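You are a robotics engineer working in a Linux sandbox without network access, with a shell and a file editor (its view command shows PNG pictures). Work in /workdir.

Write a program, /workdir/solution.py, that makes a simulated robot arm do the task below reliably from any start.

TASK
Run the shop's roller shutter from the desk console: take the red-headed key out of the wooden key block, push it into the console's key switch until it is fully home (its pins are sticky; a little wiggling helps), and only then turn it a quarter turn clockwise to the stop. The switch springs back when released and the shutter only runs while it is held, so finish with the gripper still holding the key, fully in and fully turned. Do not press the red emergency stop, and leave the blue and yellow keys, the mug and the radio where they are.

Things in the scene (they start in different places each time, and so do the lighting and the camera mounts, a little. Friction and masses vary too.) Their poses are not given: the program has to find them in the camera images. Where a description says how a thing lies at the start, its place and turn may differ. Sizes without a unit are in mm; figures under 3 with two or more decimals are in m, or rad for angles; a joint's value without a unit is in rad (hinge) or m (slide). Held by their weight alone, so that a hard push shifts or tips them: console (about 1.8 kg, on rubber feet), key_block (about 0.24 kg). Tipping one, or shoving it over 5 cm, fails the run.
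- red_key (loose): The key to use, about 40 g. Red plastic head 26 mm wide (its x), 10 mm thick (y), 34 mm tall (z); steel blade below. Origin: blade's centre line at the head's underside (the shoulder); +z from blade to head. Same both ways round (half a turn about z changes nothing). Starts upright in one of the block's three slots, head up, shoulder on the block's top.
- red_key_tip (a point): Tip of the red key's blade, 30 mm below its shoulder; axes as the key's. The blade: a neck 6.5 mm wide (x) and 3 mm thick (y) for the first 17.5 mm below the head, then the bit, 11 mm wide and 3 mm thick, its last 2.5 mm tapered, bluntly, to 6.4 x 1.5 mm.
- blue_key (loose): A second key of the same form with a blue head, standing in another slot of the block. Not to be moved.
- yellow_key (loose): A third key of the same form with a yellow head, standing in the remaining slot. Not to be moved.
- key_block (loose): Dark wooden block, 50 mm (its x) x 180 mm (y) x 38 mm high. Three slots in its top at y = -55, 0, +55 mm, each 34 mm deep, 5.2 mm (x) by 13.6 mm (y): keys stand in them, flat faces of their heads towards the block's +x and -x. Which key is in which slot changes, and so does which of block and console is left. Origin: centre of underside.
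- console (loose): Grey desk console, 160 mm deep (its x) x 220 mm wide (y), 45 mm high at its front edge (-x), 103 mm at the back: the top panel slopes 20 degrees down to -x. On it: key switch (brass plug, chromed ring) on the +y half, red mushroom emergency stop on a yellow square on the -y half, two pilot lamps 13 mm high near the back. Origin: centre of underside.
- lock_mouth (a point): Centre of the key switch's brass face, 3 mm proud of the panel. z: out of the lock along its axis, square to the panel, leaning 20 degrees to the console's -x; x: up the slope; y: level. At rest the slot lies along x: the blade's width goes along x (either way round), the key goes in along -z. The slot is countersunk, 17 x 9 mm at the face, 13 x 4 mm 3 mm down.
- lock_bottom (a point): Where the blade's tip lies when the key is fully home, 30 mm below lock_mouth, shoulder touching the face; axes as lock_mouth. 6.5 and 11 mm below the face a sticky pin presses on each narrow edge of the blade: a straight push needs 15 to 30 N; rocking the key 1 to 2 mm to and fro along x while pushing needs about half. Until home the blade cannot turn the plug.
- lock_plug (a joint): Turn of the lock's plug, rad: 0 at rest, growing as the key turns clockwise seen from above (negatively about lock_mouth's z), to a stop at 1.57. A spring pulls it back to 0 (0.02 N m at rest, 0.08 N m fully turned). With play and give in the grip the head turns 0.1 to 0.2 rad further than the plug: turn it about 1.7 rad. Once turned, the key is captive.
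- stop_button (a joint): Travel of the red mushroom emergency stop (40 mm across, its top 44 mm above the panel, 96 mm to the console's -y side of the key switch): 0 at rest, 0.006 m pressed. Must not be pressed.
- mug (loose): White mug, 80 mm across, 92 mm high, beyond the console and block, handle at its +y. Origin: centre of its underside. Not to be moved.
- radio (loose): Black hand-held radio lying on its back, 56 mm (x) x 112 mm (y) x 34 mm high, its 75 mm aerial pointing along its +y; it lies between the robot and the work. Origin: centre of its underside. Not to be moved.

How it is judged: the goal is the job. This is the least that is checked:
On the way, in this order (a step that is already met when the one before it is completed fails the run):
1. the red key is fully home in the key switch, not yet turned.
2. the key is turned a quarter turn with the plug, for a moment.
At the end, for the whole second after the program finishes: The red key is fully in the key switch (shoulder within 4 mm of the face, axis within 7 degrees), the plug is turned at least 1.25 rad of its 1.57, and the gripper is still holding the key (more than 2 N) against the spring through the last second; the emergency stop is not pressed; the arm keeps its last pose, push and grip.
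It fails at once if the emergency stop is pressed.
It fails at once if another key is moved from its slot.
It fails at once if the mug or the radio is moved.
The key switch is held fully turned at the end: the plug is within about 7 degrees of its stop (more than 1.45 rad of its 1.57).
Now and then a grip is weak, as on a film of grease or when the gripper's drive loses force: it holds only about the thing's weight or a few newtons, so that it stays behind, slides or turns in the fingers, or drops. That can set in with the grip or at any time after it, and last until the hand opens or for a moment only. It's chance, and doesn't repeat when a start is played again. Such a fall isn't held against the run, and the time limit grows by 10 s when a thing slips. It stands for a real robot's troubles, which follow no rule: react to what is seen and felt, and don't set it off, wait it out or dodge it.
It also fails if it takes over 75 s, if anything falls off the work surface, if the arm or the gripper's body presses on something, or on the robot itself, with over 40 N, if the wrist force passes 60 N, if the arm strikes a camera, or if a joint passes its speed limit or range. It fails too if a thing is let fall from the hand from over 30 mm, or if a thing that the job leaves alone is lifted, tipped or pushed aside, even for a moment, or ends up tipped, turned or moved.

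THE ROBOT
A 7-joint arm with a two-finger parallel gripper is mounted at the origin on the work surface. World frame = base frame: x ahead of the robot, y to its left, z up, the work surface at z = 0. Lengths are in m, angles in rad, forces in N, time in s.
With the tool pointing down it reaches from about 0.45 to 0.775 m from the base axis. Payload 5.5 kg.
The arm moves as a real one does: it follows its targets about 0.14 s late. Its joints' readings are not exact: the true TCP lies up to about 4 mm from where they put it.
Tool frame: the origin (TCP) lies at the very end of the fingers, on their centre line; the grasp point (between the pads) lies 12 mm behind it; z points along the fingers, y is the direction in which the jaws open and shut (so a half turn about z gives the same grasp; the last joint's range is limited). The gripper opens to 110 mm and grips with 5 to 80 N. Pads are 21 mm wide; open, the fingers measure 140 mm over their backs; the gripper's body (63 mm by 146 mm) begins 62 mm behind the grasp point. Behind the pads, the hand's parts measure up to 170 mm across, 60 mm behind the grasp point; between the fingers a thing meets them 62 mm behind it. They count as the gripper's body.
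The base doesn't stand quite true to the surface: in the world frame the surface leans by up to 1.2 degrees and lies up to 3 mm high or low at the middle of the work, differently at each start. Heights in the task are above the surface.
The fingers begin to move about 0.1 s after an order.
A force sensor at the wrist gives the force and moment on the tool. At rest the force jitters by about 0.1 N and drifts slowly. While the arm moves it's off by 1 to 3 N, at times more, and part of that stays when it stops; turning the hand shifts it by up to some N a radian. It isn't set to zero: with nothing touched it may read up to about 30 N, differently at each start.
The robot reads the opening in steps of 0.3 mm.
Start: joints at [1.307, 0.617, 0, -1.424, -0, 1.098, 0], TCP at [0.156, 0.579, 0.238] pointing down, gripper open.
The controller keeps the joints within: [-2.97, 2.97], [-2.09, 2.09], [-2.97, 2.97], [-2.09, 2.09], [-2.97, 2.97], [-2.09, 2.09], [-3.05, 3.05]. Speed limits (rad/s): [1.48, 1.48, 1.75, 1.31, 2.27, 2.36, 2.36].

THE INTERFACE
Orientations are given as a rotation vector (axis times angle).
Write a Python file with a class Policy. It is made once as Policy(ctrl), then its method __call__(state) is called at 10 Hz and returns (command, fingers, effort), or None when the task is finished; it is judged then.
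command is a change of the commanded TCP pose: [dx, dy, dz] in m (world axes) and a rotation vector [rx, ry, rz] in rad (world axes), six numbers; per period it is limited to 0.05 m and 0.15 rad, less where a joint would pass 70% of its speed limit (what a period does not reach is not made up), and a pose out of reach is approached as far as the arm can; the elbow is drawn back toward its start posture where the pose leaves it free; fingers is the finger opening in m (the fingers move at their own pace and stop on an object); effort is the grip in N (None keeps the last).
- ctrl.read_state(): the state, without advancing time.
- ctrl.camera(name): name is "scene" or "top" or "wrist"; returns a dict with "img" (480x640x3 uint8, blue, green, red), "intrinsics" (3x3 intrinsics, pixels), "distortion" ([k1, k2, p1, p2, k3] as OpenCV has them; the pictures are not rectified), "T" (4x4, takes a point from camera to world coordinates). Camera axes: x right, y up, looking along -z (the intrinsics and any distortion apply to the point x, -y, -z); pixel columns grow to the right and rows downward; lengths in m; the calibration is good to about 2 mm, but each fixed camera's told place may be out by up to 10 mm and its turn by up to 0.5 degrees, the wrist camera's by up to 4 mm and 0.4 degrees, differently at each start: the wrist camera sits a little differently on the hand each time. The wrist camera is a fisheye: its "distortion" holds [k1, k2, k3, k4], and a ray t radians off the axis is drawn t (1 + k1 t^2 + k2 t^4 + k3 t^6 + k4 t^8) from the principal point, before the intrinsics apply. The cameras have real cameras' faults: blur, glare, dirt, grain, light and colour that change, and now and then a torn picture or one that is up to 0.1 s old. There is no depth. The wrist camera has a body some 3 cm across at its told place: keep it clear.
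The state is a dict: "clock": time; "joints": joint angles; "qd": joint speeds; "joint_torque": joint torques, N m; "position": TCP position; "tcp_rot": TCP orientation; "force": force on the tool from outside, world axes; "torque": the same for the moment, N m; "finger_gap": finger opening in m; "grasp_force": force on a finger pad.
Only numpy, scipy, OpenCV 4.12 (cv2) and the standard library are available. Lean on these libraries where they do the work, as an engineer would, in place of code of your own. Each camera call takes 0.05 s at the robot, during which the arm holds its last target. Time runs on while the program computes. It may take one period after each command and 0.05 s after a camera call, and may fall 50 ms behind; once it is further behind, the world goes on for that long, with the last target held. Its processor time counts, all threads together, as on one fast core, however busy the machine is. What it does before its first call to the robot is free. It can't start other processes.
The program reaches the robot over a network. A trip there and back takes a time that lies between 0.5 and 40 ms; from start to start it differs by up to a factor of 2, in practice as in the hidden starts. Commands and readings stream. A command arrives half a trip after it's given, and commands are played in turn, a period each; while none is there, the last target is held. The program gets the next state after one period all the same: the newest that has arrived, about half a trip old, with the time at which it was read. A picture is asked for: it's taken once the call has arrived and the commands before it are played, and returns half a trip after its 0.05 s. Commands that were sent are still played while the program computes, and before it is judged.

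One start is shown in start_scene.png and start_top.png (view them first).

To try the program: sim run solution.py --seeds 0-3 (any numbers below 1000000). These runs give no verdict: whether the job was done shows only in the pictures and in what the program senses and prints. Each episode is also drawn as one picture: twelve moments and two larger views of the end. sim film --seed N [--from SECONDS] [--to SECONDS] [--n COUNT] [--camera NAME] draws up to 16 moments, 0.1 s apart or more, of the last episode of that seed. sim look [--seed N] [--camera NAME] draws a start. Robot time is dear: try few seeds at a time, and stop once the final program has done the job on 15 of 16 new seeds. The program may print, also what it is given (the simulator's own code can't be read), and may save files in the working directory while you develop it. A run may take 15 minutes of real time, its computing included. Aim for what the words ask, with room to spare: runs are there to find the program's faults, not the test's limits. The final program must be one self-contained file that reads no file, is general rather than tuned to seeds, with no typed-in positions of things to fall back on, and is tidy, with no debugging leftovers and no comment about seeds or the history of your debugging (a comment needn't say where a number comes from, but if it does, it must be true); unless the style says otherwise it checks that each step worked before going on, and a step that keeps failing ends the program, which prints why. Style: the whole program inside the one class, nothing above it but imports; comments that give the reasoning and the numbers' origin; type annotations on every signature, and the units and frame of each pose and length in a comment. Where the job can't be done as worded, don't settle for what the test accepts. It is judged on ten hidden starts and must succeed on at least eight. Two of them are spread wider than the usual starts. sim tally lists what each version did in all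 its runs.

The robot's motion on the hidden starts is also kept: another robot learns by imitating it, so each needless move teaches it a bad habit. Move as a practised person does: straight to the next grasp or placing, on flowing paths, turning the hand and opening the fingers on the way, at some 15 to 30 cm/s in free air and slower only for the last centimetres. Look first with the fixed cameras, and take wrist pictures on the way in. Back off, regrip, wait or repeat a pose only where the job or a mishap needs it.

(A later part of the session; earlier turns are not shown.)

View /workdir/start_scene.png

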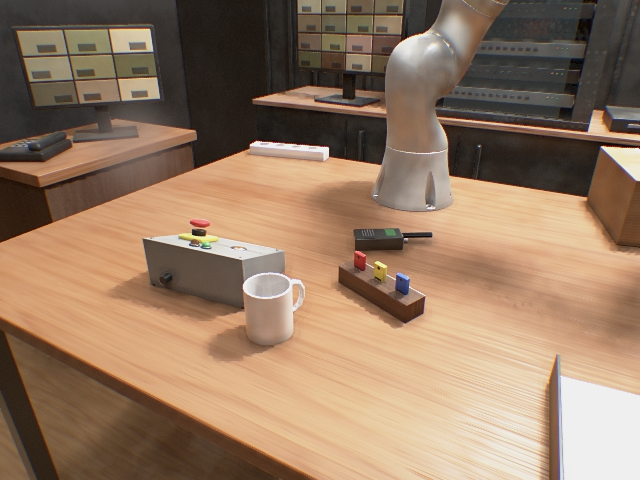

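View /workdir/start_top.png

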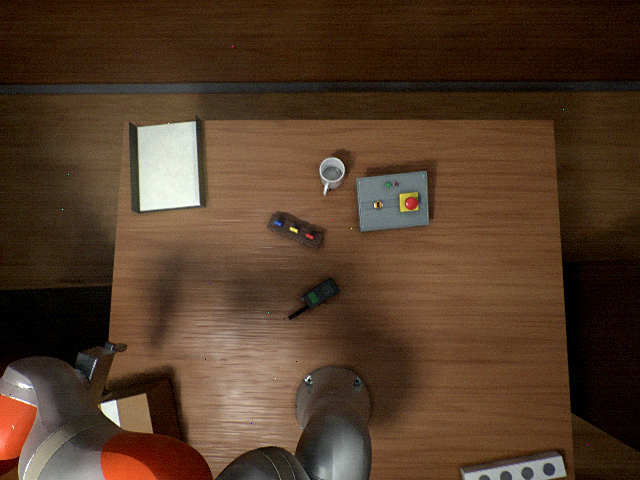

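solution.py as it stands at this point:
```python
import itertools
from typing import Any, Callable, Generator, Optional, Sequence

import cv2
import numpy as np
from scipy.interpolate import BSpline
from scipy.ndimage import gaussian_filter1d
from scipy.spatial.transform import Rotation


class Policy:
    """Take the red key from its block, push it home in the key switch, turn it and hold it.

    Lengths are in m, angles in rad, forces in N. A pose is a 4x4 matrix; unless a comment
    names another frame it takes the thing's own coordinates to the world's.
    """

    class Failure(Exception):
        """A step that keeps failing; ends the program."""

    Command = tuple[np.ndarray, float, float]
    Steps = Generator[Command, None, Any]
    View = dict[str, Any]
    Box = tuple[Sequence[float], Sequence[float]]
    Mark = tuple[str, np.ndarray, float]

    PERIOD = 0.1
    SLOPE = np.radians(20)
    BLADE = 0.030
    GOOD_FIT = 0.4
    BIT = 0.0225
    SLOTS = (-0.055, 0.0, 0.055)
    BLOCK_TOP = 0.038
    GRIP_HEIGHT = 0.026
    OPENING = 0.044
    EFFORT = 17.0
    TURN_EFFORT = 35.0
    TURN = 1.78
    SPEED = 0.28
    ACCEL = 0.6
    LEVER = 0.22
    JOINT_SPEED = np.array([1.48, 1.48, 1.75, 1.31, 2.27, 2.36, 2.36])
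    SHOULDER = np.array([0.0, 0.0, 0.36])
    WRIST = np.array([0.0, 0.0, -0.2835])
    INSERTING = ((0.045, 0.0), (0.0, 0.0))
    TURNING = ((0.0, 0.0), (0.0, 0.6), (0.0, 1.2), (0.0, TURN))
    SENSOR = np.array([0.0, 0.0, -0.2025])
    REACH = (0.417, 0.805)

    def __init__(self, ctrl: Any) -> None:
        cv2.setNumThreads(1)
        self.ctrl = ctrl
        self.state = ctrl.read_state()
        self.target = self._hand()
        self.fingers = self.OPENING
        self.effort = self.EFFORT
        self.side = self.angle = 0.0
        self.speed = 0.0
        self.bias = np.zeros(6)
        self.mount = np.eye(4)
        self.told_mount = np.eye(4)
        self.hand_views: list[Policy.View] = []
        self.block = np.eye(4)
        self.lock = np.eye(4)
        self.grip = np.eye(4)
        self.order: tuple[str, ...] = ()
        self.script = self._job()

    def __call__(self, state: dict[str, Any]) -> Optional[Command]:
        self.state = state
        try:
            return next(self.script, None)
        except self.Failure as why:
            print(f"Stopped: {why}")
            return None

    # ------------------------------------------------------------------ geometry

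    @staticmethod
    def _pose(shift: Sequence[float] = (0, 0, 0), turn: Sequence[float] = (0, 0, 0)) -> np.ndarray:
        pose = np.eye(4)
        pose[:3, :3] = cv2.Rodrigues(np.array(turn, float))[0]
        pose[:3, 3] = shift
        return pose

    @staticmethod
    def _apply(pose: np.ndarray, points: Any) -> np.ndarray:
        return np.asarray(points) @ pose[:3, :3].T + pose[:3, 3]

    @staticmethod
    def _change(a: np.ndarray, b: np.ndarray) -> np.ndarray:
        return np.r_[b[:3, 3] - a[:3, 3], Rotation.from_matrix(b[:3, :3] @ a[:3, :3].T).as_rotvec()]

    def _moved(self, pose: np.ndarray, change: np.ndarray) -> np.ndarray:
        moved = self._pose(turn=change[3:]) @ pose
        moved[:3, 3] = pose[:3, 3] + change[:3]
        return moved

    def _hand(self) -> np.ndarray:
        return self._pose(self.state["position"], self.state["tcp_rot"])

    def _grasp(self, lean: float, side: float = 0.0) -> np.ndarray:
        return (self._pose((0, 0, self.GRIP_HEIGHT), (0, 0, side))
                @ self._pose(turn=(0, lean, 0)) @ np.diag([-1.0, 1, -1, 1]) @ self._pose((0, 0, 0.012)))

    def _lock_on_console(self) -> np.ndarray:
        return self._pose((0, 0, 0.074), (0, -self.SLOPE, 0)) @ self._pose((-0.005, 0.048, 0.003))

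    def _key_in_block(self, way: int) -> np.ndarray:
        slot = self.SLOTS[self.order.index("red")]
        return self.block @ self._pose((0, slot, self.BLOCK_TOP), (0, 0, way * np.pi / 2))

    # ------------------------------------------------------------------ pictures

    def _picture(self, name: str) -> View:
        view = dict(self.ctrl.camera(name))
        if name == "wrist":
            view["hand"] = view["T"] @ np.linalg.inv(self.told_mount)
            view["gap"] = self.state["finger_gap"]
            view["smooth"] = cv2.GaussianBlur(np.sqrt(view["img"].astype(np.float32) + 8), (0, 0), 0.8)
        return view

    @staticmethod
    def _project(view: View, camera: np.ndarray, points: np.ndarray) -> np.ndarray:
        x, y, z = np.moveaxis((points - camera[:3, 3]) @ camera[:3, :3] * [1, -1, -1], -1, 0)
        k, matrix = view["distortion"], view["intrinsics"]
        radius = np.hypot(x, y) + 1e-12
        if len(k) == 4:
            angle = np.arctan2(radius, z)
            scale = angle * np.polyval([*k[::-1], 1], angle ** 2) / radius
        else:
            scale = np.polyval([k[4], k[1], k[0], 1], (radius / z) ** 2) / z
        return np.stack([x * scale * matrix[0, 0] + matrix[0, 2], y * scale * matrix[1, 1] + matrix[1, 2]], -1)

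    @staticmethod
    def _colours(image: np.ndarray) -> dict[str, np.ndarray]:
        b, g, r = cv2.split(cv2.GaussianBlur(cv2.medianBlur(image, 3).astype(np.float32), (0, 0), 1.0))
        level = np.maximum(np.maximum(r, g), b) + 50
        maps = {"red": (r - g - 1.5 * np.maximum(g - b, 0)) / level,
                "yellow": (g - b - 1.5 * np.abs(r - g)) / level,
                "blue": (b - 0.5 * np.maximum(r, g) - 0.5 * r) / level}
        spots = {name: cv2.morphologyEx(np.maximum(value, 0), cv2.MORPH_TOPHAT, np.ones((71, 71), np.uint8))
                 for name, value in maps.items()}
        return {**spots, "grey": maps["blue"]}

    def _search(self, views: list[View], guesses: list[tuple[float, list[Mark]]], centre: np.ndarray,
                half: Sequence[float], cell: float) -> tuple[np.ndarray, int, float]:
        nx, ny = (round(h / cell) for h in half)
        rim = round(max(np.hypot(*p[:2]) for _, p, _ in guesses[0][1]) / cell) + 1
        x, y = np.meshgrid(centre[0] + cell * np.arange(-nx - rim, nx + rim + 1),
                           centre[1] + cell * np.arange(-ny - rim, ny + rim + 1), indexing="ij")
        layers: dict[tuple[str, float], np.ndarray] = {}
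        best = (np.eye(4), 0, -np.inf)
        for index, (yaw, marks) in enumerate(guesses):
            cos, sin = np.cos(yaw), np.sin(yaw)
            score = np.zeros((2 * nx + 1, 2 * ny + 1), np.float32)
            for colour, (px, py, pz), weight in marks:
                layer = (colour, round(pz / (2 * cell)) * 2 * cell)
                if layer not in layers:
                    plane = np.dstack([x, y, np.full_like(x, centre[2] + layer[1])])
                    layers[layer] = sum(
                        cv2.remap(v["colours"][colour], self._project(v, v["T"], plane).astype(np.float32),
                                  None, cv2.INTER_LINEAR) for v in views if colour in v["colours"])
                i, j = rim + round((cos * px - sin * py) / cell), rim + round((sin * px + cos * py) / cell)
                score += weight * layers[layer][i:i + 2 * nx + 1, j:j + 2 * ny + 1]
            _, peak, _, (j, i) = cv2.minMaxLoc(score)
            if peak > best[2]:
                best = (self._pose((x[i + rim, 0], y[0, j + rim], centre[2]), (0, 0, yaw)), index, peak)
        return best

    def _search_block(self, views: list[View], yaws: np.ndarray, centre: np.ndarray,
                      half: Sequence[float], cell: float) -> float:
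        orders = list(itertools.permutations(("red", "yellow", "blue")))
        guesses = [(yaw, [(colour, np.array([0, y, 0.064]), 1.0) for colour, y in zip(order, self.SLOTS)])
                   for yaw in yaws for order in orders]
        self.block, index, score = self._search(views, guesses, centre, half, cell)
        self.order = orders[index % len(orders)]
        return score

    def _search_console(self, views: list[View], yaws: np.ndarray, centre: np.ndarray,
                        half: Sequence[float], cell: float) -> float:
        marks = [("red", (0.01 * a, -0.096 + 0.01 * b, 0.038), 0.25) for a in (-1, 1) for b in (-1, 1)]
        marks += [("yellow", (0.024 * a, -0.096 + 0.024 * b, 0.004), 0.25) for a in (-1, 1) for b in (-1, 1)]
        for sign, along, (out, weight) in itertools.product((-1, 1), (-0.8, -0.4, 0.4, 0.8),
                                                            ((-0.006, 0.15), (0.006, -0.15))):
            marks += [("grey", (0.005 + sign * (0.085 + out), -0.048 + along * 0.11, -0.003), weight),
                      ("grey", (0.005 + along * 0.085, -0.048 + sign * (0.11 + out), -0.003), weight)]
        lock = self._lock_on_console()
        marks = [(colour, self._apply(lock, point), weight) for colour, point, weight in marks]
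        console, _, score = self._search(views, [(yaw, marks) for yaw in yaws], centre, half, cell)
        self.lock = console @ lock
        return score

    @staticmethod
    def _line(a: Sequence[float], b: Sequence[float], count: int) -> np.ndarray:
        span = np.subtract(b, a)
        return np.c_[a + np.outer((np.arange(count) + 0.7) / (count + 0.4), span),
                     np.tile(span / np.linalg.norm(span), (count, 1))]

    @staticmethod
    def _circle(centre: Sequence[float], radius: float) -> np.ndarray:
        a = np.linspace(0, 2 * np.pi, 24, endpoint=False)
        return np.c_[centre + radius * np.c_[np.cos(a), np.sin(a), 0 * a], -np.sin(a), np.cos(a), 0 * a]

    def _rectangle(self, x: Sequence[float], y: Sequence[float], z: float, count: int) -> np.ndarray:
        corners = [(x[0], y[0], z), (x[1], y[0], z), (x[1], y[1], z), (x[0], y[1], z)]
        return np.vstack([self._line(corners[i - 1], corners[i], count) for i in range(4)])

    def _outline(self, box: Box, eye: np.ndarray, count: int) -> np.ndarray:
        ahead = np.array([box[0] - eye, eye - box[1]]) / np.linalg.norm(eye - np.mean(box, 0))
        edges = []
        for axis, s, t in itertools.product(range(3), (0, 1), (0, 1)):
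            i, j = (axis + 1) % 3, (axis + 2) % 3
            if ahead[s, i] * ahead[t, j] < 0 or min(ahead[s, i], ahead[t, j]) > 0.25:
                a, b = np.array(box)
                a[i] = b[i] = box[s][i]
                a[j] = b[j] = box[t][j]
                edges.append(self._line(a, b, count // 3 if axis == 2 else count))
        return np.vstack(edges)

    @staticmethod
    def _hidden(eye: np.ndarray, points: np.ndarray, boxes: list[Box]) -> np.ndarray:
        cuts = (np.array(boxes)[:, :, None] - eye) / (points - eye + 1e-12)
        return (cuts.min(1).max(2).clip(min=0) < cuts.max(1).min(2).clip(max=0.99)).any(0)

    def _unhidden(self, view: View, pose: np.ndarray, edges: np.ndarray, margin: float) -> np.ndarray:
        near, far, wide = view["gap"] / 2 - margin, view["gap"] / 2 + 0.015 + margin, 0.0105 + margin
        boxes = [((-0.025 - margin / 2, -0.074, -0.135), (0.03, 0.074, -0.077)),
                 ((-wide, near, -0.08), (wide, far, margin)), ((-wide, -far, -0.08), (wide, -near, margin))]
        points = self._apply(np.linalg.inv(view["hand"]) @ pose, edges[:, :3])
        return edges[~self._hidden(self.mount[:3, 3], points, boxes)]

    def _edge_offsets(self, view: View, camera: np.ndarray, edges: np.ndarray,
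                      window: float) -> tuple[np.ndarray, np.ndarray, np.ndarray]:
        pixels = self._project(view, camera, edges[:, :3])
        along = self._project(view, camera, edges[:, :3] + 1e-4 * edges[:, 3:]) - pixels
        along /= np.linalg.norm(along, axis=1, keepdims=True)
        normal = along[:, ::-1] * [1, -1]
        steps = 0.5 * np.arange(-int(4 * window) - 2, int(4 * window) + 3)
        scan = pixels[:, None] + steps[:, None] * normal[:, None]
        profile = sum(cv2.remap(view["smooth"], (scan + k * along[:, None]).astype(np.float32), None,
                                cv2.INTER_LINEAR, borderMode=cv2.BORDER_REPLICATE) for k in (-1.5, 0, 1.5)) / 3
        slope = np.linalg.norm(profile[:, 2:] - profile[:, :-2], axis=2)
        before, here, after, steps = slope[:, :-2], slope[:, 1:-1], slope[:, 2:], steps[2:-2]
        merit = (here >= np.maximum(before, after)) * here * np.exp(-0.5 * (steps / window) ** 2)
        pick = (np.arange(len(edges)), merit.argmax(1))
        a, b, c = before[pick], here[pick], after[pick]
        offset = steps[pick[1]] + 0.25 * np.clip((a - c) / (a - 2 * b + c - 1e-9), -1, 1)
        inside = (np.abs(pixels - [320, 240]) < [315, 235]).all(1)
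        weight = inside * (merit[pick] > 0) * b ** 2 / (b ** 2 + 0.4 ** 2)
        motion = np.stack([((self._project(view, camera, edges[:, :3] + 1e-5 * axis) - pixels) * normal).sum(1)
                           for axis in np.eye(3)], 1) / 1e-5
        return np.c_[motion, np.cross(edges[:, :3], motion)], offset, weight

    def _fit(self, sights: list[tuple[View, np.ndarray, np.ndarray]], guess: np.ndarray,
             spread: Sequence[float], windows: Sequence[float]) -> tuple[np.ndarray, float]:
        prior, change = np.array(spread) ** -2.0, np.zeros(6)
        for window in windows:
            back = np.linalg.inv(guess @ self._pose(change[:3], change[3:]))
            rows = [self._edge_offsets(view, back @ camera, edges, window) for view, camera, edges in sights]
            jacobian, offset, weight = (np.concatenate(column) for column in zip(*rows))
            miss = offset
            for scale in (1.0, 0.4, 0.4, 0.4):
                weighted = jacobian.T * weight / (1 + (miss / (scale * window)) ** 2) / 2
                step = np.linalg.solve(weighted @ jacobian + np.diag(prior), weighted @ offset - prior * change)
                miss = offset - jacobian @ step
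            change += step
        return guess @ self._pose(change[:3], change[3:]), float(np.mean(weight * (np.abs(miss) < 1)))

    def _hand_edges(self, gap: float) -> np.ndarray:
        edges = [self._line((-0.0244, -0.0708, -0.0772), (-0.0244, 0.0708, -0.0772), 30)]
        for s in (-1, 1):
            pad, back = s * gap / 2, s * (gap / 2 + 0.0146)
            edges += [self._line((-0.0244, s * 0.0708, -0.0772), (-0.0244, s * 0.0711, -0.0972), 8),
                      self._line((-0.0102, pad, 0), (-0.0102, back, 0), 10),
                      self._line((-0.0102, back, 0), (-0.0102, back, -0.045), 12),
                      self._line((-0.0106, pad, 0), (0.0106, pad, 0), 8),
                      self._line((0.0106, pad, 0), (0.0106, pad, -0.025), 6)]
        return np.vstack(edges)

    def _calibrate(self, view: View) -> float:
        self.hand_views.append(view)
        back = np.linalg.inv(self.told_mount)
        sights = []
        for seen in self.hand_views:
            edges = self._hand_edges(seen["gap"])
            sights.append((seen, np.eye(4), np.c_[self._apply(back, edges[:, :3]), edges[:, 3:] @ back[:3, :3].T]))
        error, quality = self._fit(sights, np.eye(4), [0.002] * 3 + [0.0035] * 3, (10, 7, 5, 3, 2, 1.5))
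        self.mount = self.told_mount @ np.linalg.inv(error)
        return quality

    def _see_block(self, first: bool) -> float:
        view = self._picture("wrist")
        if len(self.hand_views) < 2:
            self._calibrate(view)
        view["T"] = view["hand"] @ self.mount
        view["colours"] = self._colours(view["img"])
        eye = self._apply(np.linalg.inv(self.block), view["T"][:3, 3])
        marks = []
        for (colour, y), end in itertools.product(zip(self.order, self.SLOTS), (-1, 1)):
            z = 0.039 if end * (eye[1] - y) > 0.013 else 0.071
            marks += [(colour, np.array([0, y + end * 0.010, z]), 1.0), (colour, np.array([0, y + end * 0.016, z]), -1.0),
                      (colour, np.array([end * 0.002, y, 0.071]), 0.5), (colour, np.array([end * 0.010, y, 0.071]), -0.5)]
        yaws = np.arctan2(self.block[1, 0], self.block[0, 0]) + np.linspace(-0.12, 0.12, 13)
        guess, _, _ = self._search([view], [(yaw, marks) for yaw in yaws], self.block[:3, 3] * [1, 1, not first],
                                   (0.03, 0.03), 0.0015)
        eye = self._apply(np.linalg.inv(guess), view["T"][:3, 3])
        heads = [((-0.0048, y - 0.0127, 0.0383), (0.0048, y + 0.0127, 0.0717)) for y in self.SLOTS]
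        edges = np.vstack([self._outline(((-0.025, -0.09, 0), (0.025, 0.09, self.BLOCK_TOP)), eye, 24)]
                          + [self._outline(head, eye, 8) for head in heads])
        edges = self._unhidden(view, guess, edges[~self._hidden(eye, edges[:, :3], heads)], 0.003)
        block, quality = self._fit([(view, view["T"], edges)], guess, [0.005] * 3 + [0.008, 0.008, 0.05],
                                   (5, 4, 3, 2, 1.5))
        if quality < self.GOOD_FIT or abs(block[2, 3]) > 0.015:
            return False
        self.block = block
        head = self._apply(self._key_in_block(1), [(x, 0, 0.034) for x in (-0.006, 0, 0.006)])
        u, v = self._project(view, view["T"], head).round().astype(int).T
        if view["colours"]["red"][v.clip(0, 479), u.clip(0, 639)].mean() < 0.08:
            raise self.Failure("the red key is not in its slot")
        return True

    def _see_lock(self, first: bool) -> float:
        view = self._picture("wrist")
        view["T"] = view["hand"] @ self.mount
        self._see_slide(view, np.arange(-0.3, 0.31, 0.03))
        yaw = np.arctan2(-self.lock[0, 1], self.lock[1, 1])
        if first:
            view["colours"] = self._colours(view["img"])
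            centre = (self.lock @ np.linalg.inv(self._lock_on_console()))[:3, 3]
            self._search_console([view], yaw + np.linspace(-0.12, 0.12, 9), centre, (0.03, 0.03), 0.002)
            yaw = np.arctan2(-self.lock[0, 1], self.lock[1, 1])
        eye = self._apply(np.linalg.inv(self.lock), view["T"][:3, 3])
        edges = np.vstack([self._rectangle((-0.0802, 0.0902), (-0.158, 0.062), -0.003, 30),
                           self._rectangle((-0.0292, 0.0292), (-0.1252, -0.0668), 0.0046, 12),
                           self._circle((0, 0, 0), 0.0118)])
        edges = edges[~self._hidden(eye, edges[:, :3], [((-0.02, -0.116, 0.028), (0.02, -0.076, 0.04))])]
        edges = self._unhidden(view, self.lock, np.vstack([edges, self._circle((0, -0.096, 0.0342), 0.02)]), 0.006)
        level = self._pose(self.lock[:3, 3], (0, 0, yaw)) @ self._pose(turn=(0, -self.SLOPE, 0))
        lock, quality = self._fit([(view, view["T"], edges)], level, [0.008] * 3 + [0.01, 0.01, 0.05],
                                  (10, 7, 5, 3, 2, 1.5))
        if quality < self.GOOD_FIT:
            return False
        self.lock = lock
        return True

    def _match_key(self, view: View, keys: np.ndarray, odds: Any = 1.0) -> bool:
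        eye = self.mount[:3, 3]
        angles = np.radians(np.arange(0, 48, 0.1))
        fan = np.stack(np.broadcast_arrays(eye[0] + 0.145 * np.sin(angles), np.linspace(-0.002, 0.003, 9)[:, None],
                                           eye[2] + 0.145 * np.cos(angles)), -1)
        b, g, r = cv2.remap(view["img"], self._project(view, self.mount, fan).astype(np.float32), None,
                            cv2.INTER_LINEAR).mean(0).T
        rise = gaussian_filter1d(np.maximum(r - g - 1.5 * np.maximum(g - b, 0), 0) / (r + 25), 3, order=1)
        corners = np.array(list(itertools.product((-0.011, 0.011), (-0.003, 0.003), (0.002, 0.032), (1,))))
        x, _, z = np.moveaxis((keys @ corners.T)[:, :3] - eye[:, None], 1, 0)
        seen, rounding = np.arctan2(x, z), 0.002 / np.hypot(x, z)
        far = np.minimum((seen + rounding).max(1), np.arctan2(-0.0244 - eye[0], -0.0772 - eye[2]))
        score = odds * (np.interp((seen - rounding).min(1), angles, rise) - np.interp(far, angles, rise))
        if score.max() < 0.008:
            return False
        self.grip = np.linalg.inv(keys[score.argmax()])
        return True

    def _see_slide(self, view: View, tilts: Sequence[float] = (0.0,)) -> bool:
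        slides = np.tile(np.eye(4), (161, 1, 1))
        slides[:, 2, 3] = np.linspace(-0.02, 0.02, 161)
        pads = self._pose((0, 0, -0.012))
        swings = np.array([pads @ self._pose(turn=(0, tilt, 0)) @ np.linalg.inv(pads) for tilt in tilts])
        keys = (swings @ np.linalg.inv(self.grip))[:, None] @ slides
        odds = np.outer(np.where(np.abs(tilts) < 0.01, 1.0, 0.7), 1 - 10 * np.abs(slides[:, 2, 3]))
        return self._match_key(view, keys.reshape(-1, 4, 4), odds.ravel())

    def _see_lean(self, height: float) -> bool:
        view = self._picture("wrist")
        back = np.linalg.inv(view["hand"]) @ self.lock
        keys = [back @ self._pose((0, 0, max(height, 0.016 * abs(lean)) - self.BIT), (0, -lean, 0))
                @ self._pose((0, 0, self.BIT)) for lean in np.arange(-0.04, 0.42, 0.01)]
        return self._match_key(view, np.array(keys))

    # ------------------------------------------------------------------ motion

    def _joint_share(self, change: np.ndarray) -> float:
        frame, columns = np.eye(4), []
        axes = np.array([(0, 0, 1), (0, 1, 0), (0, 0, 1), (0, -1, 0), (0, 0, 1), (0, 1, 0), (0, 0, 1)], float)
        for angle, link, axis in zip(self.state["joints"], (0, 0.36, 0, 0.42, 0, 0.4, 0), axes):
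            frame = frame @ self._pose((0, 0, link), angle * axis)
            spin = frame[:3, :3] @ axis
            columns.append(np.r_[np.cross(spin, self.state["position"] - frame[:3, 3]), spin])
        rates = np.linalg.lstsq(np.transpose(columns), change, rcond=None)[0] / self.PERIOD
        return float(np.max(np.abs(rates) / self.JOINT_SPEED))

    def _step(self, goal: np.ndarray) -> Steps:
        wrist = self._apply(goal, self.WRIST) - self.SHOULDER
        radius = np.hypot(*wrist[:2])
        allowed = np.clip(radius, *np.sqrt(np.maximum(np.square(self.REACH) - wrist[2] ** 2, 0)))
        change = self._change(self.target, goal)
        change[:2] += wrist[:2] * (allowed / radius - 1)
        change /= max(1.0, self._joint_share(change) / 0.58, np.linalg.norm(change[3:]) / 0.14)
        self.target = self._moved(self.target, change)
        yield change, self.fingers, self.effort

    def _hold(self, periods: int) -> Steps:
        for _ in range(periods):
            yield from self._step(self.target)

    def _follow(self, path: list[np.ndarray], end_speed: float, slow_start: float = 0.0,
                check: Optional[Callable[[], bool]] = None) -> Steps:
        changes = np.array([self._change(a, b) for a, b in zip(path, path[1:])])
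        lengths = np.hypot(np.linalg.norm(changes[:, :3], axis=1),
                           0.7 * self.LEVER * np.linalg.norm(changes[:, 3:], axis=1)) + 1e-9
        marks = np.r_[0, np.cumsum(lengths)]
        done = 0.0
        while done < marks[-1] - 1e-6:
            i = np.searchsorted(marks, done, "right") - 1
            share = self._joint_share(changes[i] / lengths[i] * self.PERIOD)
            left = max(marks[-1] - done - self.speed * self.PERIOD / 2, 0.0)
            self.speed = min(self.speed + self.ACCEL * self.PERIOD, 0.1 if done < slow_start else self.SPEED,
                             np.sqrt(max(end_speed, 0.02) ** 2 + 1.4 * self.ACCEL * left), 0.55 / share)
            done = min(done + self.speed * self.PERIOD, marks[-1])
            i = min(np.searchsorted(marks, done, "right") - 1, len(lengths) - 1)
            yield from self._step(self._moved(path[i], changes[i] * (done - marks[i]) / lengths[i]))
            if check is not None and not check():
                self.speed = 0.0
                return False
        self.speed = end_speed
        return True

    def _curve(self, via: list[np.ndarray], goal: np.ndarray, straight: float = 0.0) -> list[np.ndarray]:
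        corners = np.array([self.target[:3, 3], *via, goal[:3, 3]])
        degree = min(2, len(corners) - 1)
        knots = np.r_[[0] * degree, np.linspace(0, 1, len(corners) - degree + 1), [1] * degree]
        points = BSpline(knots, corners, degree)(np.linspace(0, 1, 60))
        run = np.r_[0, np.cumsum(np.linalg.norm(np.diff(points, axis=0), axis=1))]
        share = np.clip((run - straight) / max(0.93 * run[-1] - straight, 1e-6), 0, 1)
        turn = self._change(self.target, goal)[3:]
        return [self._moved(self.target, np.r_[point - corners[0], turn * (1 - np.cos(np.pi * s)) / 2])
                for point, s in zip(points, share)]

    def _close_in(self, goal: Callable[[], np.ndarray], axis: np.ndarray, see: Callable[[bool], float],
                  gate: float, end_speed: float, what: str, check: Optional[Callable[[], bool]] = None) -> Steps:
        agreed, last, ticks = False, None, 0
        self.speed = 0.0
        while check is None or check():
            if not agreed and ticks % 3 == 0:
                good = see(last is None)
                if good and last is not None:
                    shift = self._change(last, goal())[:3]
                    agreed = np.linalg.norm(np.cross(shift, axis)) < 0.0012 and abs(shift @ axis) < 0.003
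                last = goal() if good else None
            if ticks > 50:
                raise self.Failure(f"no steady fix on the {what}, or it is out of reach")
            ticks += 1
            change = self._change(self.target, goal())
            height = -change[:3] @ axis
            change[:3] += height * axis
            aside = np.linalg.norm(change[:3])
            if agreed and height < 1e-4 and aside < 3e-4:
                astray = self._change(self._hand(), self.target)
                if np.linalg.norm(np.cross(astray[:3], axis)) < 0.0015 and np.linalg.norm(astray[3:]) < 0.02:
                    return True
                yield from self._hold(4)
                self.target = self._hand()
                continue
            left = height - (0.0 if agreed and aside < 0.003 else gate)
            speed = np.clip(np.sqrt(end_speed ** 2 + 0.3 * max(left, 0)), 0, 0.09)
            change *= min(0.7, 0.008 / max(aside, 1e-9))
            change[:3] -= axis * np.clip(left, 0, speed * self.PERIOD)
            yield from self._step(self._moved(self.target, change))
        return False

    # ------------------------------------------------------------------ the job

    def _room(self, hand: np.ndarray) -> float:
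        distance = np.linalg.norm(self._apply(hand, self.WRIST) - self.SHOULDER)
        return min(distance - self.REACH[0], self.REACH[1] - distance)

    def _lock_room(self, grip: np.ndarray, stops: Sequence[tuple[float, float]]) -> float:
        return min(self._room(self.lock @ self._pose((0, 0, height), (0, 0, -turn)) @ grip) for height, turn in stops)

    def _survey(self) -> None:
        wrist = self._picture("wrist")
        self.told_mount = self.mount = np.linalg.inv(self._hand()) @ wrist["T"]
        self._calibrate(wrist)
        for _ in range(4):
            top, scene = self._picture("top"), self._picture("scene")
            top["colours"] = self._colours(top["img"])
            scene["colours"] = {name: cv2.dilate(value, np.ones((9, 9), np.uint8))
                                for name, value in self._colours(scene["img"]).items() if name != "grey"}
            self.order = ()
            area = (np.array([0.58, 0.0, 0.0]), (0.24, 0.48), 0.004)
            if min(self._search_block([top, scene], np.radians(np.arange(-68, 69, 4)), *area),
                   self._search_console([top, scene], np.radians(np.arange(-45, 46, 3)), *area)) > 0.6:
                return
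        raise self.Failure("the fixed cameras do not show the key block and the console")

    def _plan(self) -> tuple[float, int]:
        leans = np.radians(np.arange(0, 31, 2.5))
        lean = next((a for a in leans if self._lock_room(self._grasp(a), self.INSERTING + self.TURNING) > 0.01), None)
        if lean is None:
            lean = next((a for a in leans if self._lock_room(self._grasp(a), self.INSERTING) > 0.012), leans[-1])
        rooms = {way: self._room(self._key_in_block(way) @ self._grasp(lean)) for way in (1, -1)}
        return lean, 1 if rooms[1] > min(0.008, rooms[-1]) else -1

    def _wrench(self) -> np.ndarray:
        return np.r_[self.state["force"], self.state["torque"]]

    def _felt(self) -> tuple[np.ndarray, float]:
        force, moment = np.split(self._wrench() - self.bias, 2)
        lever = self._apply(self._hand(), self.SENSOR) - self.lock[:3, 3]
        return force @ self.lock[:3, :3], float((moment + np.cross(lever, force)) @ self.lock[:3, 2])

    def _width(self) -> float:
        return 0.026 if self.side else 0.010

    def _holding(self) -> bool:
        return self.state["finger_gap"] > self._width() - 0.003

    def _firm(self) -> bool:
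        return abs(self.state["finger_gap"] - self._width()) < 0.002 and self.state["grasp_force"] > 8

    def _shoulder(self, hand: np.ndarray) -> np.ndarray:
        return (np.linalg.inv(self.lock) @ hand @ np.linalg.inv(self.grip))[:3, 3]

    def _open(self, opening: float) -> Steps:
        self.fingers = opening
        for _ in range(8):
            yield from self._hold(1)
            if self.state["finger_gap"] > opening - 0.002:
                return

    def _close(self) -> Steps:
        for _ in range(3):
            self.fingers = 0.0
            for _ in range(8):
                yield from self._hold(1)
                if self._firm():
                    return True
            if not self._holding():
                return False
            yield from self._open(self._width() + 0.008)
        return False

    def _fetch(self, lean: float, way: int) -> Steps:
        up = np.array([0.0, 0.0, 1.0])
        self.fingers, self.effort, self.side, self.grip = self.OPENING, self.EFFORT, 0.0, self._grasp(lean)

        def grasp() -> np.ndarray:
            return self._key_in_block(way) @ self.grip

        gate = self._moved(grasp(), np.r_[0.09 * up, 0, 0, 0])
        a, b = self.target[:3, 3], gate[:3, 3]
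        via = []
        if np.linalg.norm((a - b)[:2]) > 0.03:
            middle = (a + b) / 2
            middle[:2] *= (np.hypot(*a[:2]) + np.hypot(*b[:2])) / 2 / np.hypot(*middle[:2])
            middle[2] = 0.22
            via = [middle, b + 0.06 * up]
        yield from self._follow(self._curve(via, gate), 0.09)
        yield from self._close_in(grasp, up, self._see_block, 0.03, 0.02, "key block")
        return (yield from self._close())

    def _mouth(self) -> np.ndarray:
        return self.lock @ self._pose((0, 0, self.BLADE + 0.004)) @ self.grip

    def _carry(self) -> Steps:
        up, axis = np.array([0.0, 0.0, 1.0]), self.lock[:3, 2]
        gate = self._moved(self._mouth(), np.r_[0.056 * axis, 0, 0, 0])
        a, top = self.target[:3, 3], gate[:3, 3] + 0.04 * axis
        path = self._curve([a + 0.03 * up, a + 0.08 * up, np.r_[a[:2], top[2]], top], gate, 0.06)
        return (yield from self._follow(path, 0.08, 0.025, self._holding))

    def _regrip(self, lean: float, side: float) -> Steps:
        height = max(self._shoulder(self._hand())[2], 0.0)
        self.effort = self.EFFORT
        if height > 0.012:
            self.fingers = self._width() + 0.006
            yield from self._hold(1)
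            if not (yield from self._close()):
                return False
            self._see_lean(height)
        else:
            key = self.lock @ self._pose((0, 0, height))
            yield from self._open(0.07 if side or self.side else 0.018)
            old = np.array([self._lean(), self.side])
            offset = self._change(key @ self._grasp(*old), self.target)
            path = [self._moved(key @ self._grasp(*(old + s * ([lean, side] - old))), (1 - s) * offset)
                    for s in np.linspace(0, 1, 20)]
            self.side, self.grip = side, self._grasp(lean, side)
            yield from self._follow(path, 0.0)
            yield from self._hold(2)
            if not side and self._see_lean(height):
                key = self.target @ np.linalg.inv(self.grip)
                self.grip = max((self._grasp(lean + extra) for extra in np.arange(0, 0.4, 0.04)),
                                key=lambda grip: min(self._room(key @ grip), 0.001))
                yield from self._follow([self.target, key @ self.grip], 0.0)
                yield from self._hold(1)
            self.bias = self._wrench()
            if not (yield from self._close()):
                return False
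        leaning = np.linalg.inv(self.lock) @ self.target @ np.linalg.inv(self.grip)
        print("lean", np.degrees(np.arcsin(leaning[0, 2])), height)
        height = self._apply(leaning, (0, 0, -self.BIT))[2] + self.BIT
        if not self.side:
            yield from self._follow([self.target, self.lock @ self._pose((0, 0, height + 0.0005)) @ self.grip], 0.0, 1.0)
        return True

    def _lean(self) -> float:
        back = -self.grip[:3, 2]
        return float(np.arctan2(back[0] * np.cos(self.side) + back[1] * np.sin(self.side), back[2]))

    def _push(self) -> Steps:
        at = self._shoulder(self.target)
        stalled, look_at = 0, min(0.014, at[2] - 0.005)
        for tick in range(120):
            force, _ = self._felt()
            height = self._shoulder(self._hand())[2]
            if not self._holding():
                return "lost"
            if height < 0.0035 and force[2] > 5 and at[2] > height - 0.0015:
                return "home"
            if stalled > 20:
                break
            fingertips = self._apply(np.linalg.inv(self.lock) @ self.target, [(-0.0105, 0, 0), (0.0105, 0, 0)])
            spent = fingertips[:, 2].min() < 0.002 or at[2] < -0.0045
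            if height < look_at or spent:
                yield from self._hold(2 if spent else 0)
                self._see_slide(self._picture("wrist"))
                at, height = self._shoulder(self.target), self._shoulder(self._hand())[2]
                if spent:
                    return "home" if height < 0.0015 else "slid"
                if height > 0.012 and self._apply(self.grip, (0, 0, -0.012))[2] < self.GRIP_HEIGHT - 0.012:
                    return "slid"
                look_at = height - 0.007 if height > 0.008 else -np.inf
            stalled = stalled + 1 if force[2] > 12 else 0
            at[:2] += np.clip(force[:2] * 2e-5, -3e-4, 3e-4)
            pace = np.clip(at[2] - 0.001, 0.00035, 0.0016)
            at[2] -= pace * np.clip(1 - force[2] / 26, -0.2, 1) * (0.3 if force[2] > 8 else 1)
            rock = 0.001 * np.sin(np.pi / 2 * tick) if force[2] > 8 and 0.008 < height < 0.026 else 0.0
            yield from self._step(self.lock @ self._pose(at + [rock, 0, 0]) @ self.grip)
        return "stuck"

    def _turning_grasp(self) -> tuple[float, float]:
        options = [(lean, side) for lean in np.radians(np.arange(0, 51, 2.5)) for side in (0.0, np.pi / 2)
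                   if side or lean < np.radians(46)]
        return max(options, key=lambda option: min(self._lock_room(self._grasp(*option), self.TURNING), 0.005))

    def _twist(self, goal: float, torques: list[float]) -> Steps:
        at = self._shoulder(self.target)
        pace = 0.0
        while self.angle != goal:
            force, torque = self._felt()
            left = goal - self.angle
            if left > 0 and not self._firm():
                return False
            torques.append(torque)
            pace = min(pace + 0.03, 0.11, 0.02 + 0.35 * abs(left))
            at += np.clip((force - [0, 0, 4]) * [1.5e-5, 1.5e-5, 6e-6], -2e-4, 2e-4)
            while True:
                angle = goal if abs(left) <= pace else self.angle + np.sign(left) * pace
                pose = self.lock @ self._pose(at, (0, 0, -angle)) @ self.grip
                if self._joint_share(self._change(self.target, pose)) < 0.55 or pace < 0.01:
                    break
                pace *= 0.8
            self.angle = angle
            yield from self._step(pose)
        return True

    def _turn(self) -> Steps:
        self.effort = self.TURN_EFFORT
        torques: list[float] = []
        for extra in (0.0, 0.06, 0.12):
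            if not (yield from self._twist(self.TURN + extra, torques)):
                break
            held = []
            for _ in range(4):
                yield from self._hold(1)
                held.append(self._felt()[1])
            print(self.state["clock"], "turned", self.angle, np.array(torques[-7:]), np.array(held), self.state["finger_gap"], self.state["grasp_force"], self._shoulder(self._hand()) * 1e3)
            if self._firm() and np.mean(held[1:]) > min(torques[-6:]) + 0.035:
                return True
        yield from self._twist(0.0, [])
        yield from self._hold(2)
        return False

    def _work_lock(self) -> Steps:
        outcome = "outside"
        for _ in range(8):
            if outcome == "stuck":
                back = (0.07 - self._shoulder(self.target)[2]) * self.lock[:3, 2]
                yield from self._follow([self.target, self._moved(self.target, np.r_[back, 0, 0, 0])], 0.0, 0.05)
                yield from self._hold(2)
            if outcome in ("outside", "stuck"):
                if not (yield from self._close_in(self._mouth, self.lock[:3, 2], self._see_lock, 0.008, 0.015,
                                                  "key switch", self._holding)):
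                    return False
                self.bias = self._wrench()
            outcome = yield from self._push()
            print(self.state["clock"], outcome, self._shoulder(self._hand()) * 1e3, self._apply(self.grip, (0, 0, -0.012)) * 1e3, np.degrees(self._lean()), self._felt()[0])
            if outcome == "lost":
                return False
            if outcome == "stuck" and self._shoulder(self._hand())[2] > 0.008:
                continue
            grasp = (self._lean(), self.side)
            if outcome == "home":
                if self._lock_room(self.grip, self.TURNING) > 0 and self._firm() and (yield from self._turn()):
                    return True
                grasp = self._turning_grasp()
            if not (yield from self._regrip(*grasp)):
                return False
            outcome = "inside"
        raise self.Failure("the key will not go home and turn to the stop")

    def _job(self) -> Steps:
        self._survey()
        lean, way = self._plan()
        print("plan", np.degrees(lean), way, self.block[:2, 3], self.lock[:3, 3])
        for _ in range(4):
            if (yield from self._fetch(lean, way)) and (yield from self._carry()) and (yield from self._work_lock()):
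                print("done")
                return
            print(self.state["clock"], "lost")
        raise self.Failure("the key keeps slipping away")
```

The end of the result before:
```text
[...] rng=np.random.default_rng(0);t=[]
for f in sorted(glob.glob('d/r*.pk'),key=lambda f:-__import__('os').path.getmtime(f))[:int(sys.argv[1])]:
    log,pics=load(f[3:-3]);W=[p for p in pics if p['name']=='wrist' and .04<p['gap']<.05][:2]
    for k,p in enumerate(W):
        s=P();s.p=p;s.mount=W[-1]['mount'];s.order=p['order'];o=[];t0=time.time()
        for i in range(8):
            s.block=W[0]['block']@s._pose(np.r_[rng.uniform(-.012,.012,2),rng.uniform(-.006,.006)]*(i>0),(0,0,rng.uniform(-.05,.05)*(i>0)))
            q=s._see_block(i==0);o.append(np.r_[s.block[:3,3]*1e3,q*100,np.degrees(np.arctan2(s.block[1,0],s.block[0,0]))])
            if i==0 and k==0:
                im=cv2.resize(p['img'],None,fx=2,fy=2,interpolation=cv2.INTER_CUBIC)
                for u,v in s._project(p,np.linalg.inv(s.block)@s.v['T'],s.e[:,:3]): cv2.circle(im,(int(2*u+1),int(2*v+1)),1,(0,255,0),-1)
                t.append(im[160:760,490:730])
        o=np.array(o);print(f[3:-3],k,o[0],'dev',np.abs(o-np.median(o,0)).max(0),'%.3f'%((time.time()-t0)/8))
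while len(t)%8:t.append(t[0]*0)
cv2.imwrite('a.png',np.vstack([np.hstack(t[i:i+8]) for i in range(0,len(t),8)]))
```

```bash
cd /workdir && cp solution.py draft1.py && python3 - <<'EOF'
s=open('solution.py').read()
def rep(a,b):
    global s
    assert s.count(a)==1,(s.count(a),a)
    s=s.replace(a,b)
rep("OPENING = 0.044","OPENING = 0.040")
rep("REACH = (0.417, 0.805)","REACH = (0.414, 0.805)")
rep('''        for (colour, y), end in itertools.product(zip(self.order, self.SLOTS), (-1, 1)):
            z = 0.039 if end * (eye[1] - y) > 0.013 else 0.071
            marks += [(colour, np.array([0, y + end * 0.010, z]), 1.0), (colour, np.array([0, y + end * 0.016, z]), -1.0),
                      (colour, np.array([end * 0.002, y, 0.071]), 0.5), (colour, np.array([end * 0.010, y, 0.071]), -0.5)]
''','''        faces = [(sign * np.eye(3)[axis], half) for axis, half in ((0, 0.005), (1, 0.013)) for sign in (-1, 1)]
        for (colour, y), (outward, half) in itertools.product(zip(self.order, self.SLOTS), faces):
            centre = np.array([0, y, 0.039 if outward @ (eye - [0, y, 0]) > half else 0.071])
            marks += [(colour, centre + (half - 0.003) * outward, 1.0), (colour, centre + (half + 0.004) * outward, -1.0)]
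''')
rep("self._see_slide(view, np.arange(-0.3, 0.31, 0.03))","self._see_slide(view, (0.0,) if self.side else np.arange(0, 0.37, 0.04))")
rep("np.linspace(-0.002, 0.003, 9)[:, None],","across[:, None],")
rep("        fan = np.stack(","        across = np.linspace(-0.009, 0.009, 19) if self.side else np.linspace(-0.002, 0.003, 9)\n        fan = np.stack(")
rep("/ (r + 25), 3","/ (r + 12), 3")
rep("(-0.011, 0.011), (-0.003, 0.003), (0.002, 0.032)","(-0.0105, 0.0105), (-0.0025, 0.0025), (0.0025, 0.0315)")
rep("0.002 / np.hypot(x, z)","0.0025 / np.hypot(x, z)")
rep("np.where(np.abs(tilts) < 0.01, 1.0, 0.7)","[0.55 - 0.3 * tilt if tilt else 1.0 for tilt in tilts]")
rep('''        turn = self._change(self.target, goal)[3:]
        return [self._moved(self.target, np.r_[point - corners[0], turn * (1 - np.cos(np.pi * s)) / 2])
                for point, s in zip(points, share)]
''','''        swing = np.array([0, 0, 0, 0, 0, np.arctan2(*corners[-1, 1::-1]) - np.arctan2(*corners[0, 1::-1])])
        turn = self._change(self.target, self._moved(goal, -swing))[3:]
        return [self._moved(self._moved(self.target, np.r_[point - corners[0], s * turn]), s * swing)
                for point, s in zip(points, (1 - np.cos(np.pi * share)) / 2)]
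''')
rep('''        self.speed = 0.0
        while check is None''','''        level = self.target[:3, 3] @ axis
        self.speed = 0.0
        while check is None''')
rep('''            height = -change[:3] @ axis
            change[:3] += height * axis
''','''            height = level - goal()[:3, 3] @ axis
            change[:3] -= (change[:3] @ axis) * axis
''')
rep('''            change[:3] -= axis * np.clip(left, 0, speed * self.PERIOD)
''','''            level -= np.clip(left, 0, speed * self.PERIOD)
            change[:3] += (level - self.target[:3, 3] @ axis) * axis
''')
rep("            self.order = ()\n","")
a=s.index("    def _plan(");b=s.index("    def _wrench(")
s=s[:a]+'''    def _plan(self) -> tuple[float, float, int]:
        leans, whole = np.radians(np.arange(0, 31, 2.5)), self.INSERTING + self.TURNING
        options = [(lean, 0.0, way, whole) for lean in leans for way in (1, -1)]
        options += [(lean, np.pi / 2, -1, whole) for lean in leans]
        options += [(lean, 0.0, way, self.INSERTING) for lean in leans for way in (1, -1)]
        rooms = [min(self._lock_room(self._grasp(lean, side), stops),
                     self._room(self._key_in_block(way) @ self._grasp(lean, side)), 0.012)
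                 for lean, side, way, stops in options]
        return options[np.argmax(rooms)][:3]

'''+s[b:]
rep("def _fetch(self, lean: float, way: int)","def _fetch(self, lean: float, side: float, way: int)")
rep("self.OPENING, self.EFFORT, 0.0, self._grasp(lean)","self.OPENING, self.EFFORT, side, self._grasp(lean, side)")
rep('''            self._see_lean(height)
        else:''','''            if self.side:
                self._see_slide(self._picture("wrist"))
            else:
                self._see_lean(height)
        else:''')
rep("at[2] < -0.0045","at[2] < -0.0055")
rep("np.clip(at[2] - 0.001, 0.00035","np.clip(at[2] - 0.0005, 0.00035")
a=s.index("        options = [(lean, side) for lean in np.radians(np.arange(0, 51");b=s.index("    def _twist(")
s=s[:a]+'''        options = [(np.radians(lean), side) for lean in np.arange(0, 56, 2.5)
                   for side in (self.side, np.pi / 2 - self.side) if side or lean <= 50]
        rooms = [min(self._lock_room(self._grasp(*option), self.TURNING), 0.006) for option in options]
        if max(rooms) <= 0:
            raise self.Failure("the key switch is too near the robot's base for the arm to turn the key")
        return options[np.argmax(rooms)]

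'''+s[b:]
a=s.index("        lean, way = self._plan()")
s=s[:a]+'''        lean, side, way = self._plan()
        print("plan", np.degrees(lean), np.degrees(side), way, self.block[:2, 3], self.lock[:3, 3])
        for _ in range(4):
            if (yield from self._fetch(lean, side, way)) and (yield from self._carry()) and (yield from self._work_lock()):
                print("done")
                return
            print(self.state["clock"], "lost")
            if np.linalg.norm(self._change(self._hand(), self._key_in_block(way) @ self.grip)[:2]) > 0.03:
                raise self.Failure("the key has dropped from the hand")
        raise self.Failure("the key keeps slipping away")
'''
open('solution.py','w').write(s)
EOF
sed -i 's/.04<p\[.gap.\]<.05/.035<p["gap"]<.05/' tb.py; python3 tb.py 16; ./go 20,7,8,19
```

```text
40400 0 [603.4 236.3  -0.4 100.   31.1] dev [0.1 0.2 1.2 0.  0.1] 0.114
40400 1 [603.1 236.1  -1.1 100.   31.4] dev [0.1 0.3 1.  0.  0.1] 0.109
45023 0 [ 553.6 -166.5    4.8  100.   -31.3] dev [0.2 0.1 0.6 0.  0.1] 0.122
45023 1 [ 553.5 -166.5    4.   100.   -31.2] dev [0.1 0.1 0.5 0.  0.1] 0.101
41129 0 [632.4 208.7   5.5 100.    8.6] dev [0.3 0.4 0.9 0.  0.2] 0.117
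41129 1 [632.1 208.5   5.  100.    8.5] dev [0.1 0.3 0.5 0.  0.1] 0.082
38599 0 [593.3 217.    1.8 100.   35.8] dev [0.  0.  0.1 0.  0. ] 0.094
38599 1 [593.4 217.2   1.9 100.   35.6] dev [0.  0.  0.1 0.  0. ] 0.089
39814 0 [ 544.5 -162.6   -0.1  100.    10.6] dev [0.  0.  0.2 0.  0. ] 0.118
39814 1 [ 544.4 -162.7   -0.1  100.    10.4] dev [0.  0.  0.1 0.  0. ] 0.117
41321 0 [642.2 146.6   6.3 100.    3.5] dev [0.1 0.1 0.2 0.  0.1] 0.115
41321 1 [642.6 146.7   6.6 100.    3.4] dev [0.  0.1 0.1 0.  0. ] 0.118
41902 0 [681.7 123.7   4.1 100.   15.4] dev [0.1 0.3 0.6 0.  0. ] 0.137
41902 1 [681.7 123.9   4.1 100.   15.4] dev [0.  0.3 0.3 0.  0. ] 0.133
38933 0 [636.7  81.7   4.  100.   27.5] dev [0.  0.  0.1 0.  0. ] 0.132
38933 1 [636.8  82.    4.5 100.   27.4] dev [0.  0.  0.1 0.  0. ] 0.132
42912 0 [ 474.8 -260.7   -5.1  100.   -26.6] dev [0.1 0.1 0.3 0.  0. ] 0.081
42912 1 [ 474.8 -260.6   -5.   100.   -26.5] dev [0.1 0.1 0.2 0.  0. ] 0.079
40116 0 [ 485.5 -228.6    0.   100.   -15.7] dev [0.2 0.4 1.3 0.  0. ] 0.126
40116 1 [ 484.3 -228.5   -0.6  100.   -16.6] dev [ 3.2  6.7 11.4  0.   0.4] 0.148
44017 0 [593.1  90.7   1.7 100.  -18.7] dev [0.  0.  0.1 0.  0. ] 0.126
44017 1 [592.8  90.7   1.6 100.  -18.6] dev [0.  0.  0.1 0.  0. ] 0.129
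39187 0 [457.1 269.1   0.6 100.  -27.3] dev [0.1 0.1 0.3 0.  0. ] 0.135
39187 1 [457.1 269.    0.7 100.  -27.3] dev [0.  0.  0.1 0.  0. ] 0.137
41026 0 [ 462.4 -232.     2.9  100.   -13.6] dev [0.1 0.2 0.2 0.  0. ] 0.120
41026 1 [ 462.9 -231.8    3.5  100.   -13.4] dev [0.  0.  0.1 0.  0. ] 0.087
43549 0 [652.9  82.6   0.2 100.  -10.6] dev [0.2 0.1 0.2 0.  0.1] 0.125
43549 1 [653.   82.6   0.3 100.  -10.6] dev [0. 0. 0. 0. 0.] 0.136
37201 0 [613.2 128.3   4.8 100.   -0.1] dev [0.  0.  0.1 0.  0. ] 0.119
37201 1 [613.1 128.9   6.  100.   -0. ] dev [0.  0.  0.1 0.  0. ] 0.082
41511 0 [ 474.1 -311.6    1.   100.   -12.7] dev [0.  0.1 0.1 0.  0. ] 0.114
41511 1 [ 474.  -311.5    2.   100.   -12.6] dev [0.  0.1 0.2 0.  0. ] 0.109
seed 20: ran (18.16 s, 0.08 s of it while the program computed)
  peaks (forces smoothed over 0.04 s; joint_speed as a share of its limit): {'wrist_N': 26.57, 'joint_speed': 0.43}
  printed:
    id 38599
    plan 17.5 0.0 1 [0.588 0.212] [ 0.438 -0.132  0.075]
    11.6583 home [ 0.139 -0.055 -0.257] [ 0.    0.   19.25] 17.499999999999993 [ 0.531  0.246 10.692]
    lean -10.256792137454825 0.0
    14.4333 home [0.014 0.031 0.63 ] [ 0.  0. 26.] 32.49999999999999 [ 2.997  0.583 15.158]
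    16.8333 turned 1.78 [0.339 0.469 0.499 0.506 0.503 0.508 0.534] [0.711 0.74  0.728 0.722] 0.009888 35.000553131103516 [-0.29  -0.348  0.523]
    done
seed 7: ran (17.16 s)
  peaks (forces smoothed over 0.04 s; joint_speed as a share of its limit): {'wrist_N': 23.77, 'joint_speed': 0.56}
  printed:
    id 37201
    plan 20.0 0.0 1 [0.612 0.128] [ 0.458 -0.012  0.075]
    10.725 home [-0.253 -0.083 -0.253] [ 0.    0.   26.25] 20.000000000000004 [-0.098 -0.691  5.445]
    lean -1.5065605795462287e-14 0.0
    13.425 home [ 0.028 -0.079 -0.32 ] [ 0.  0. 26.] 32.49999999999999 [-0.462  2.264 13.138]
    15.825 turned 1.78 [0.386 0.474 0.522 0.49  0.48  0.487 0.492] [0.598 0.603 0.622 0.609] 0.025647 35.001577734947205 [ 0.415 -0.063 -0.15 ]
    done
seed 8: ran (16.15 s, 0.09 s of it while the program computed)
  peaks (forces smoothed over 0.04 s; joint_speed as a share of its limit): {'wrist_N': 27.01, 'joint_speed': 0.4}
  printed:
    id 41026
    plan 17.5 90.0 -1 [ 0.46 -0.24] [0.447 0.223 0.075]
    12.4083 home [ 0.029 -0.499  0.189] [-0.   -0.   29.75] 17.499999999999993 [-1.164 -0.05  15.703]
    14.8083 turned 1.78 [0.289 0.267 0.355 0.385 0.423 0.394 0.417] [0.501 0.534 0.521 0.523] 0.025647 34.999340772628784 [-0.942 -0.187  0.31 ]
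    done
seed 19: ran (15.12 s, 0.08 s of it while the program computed)
  peaks (forces smoothed over 0.04 s; joint_speed as a share of its limit): {'wrist_N': 32.68, 'joint_speed': 0.54}
  printed:
    id 41129
    plan 12.5 90.0 -1 [0.636 0.22 ] [ 0.519 -0.024  0.075]
    11.3917 home [-0.097 -0.236  0.642] [ 0.    0.   18.25] 12.500000000000002 [-1.14   1.026 18.599]
    13.7917 turned 1.78 [0.004 0.036 0.048 0.097 0.164 0.165 0.175] [0.28  0.281 0.296 0.293] 0.025647 34.99859154224396 [-0.778  0.047  0.904]
    done
4 run
```

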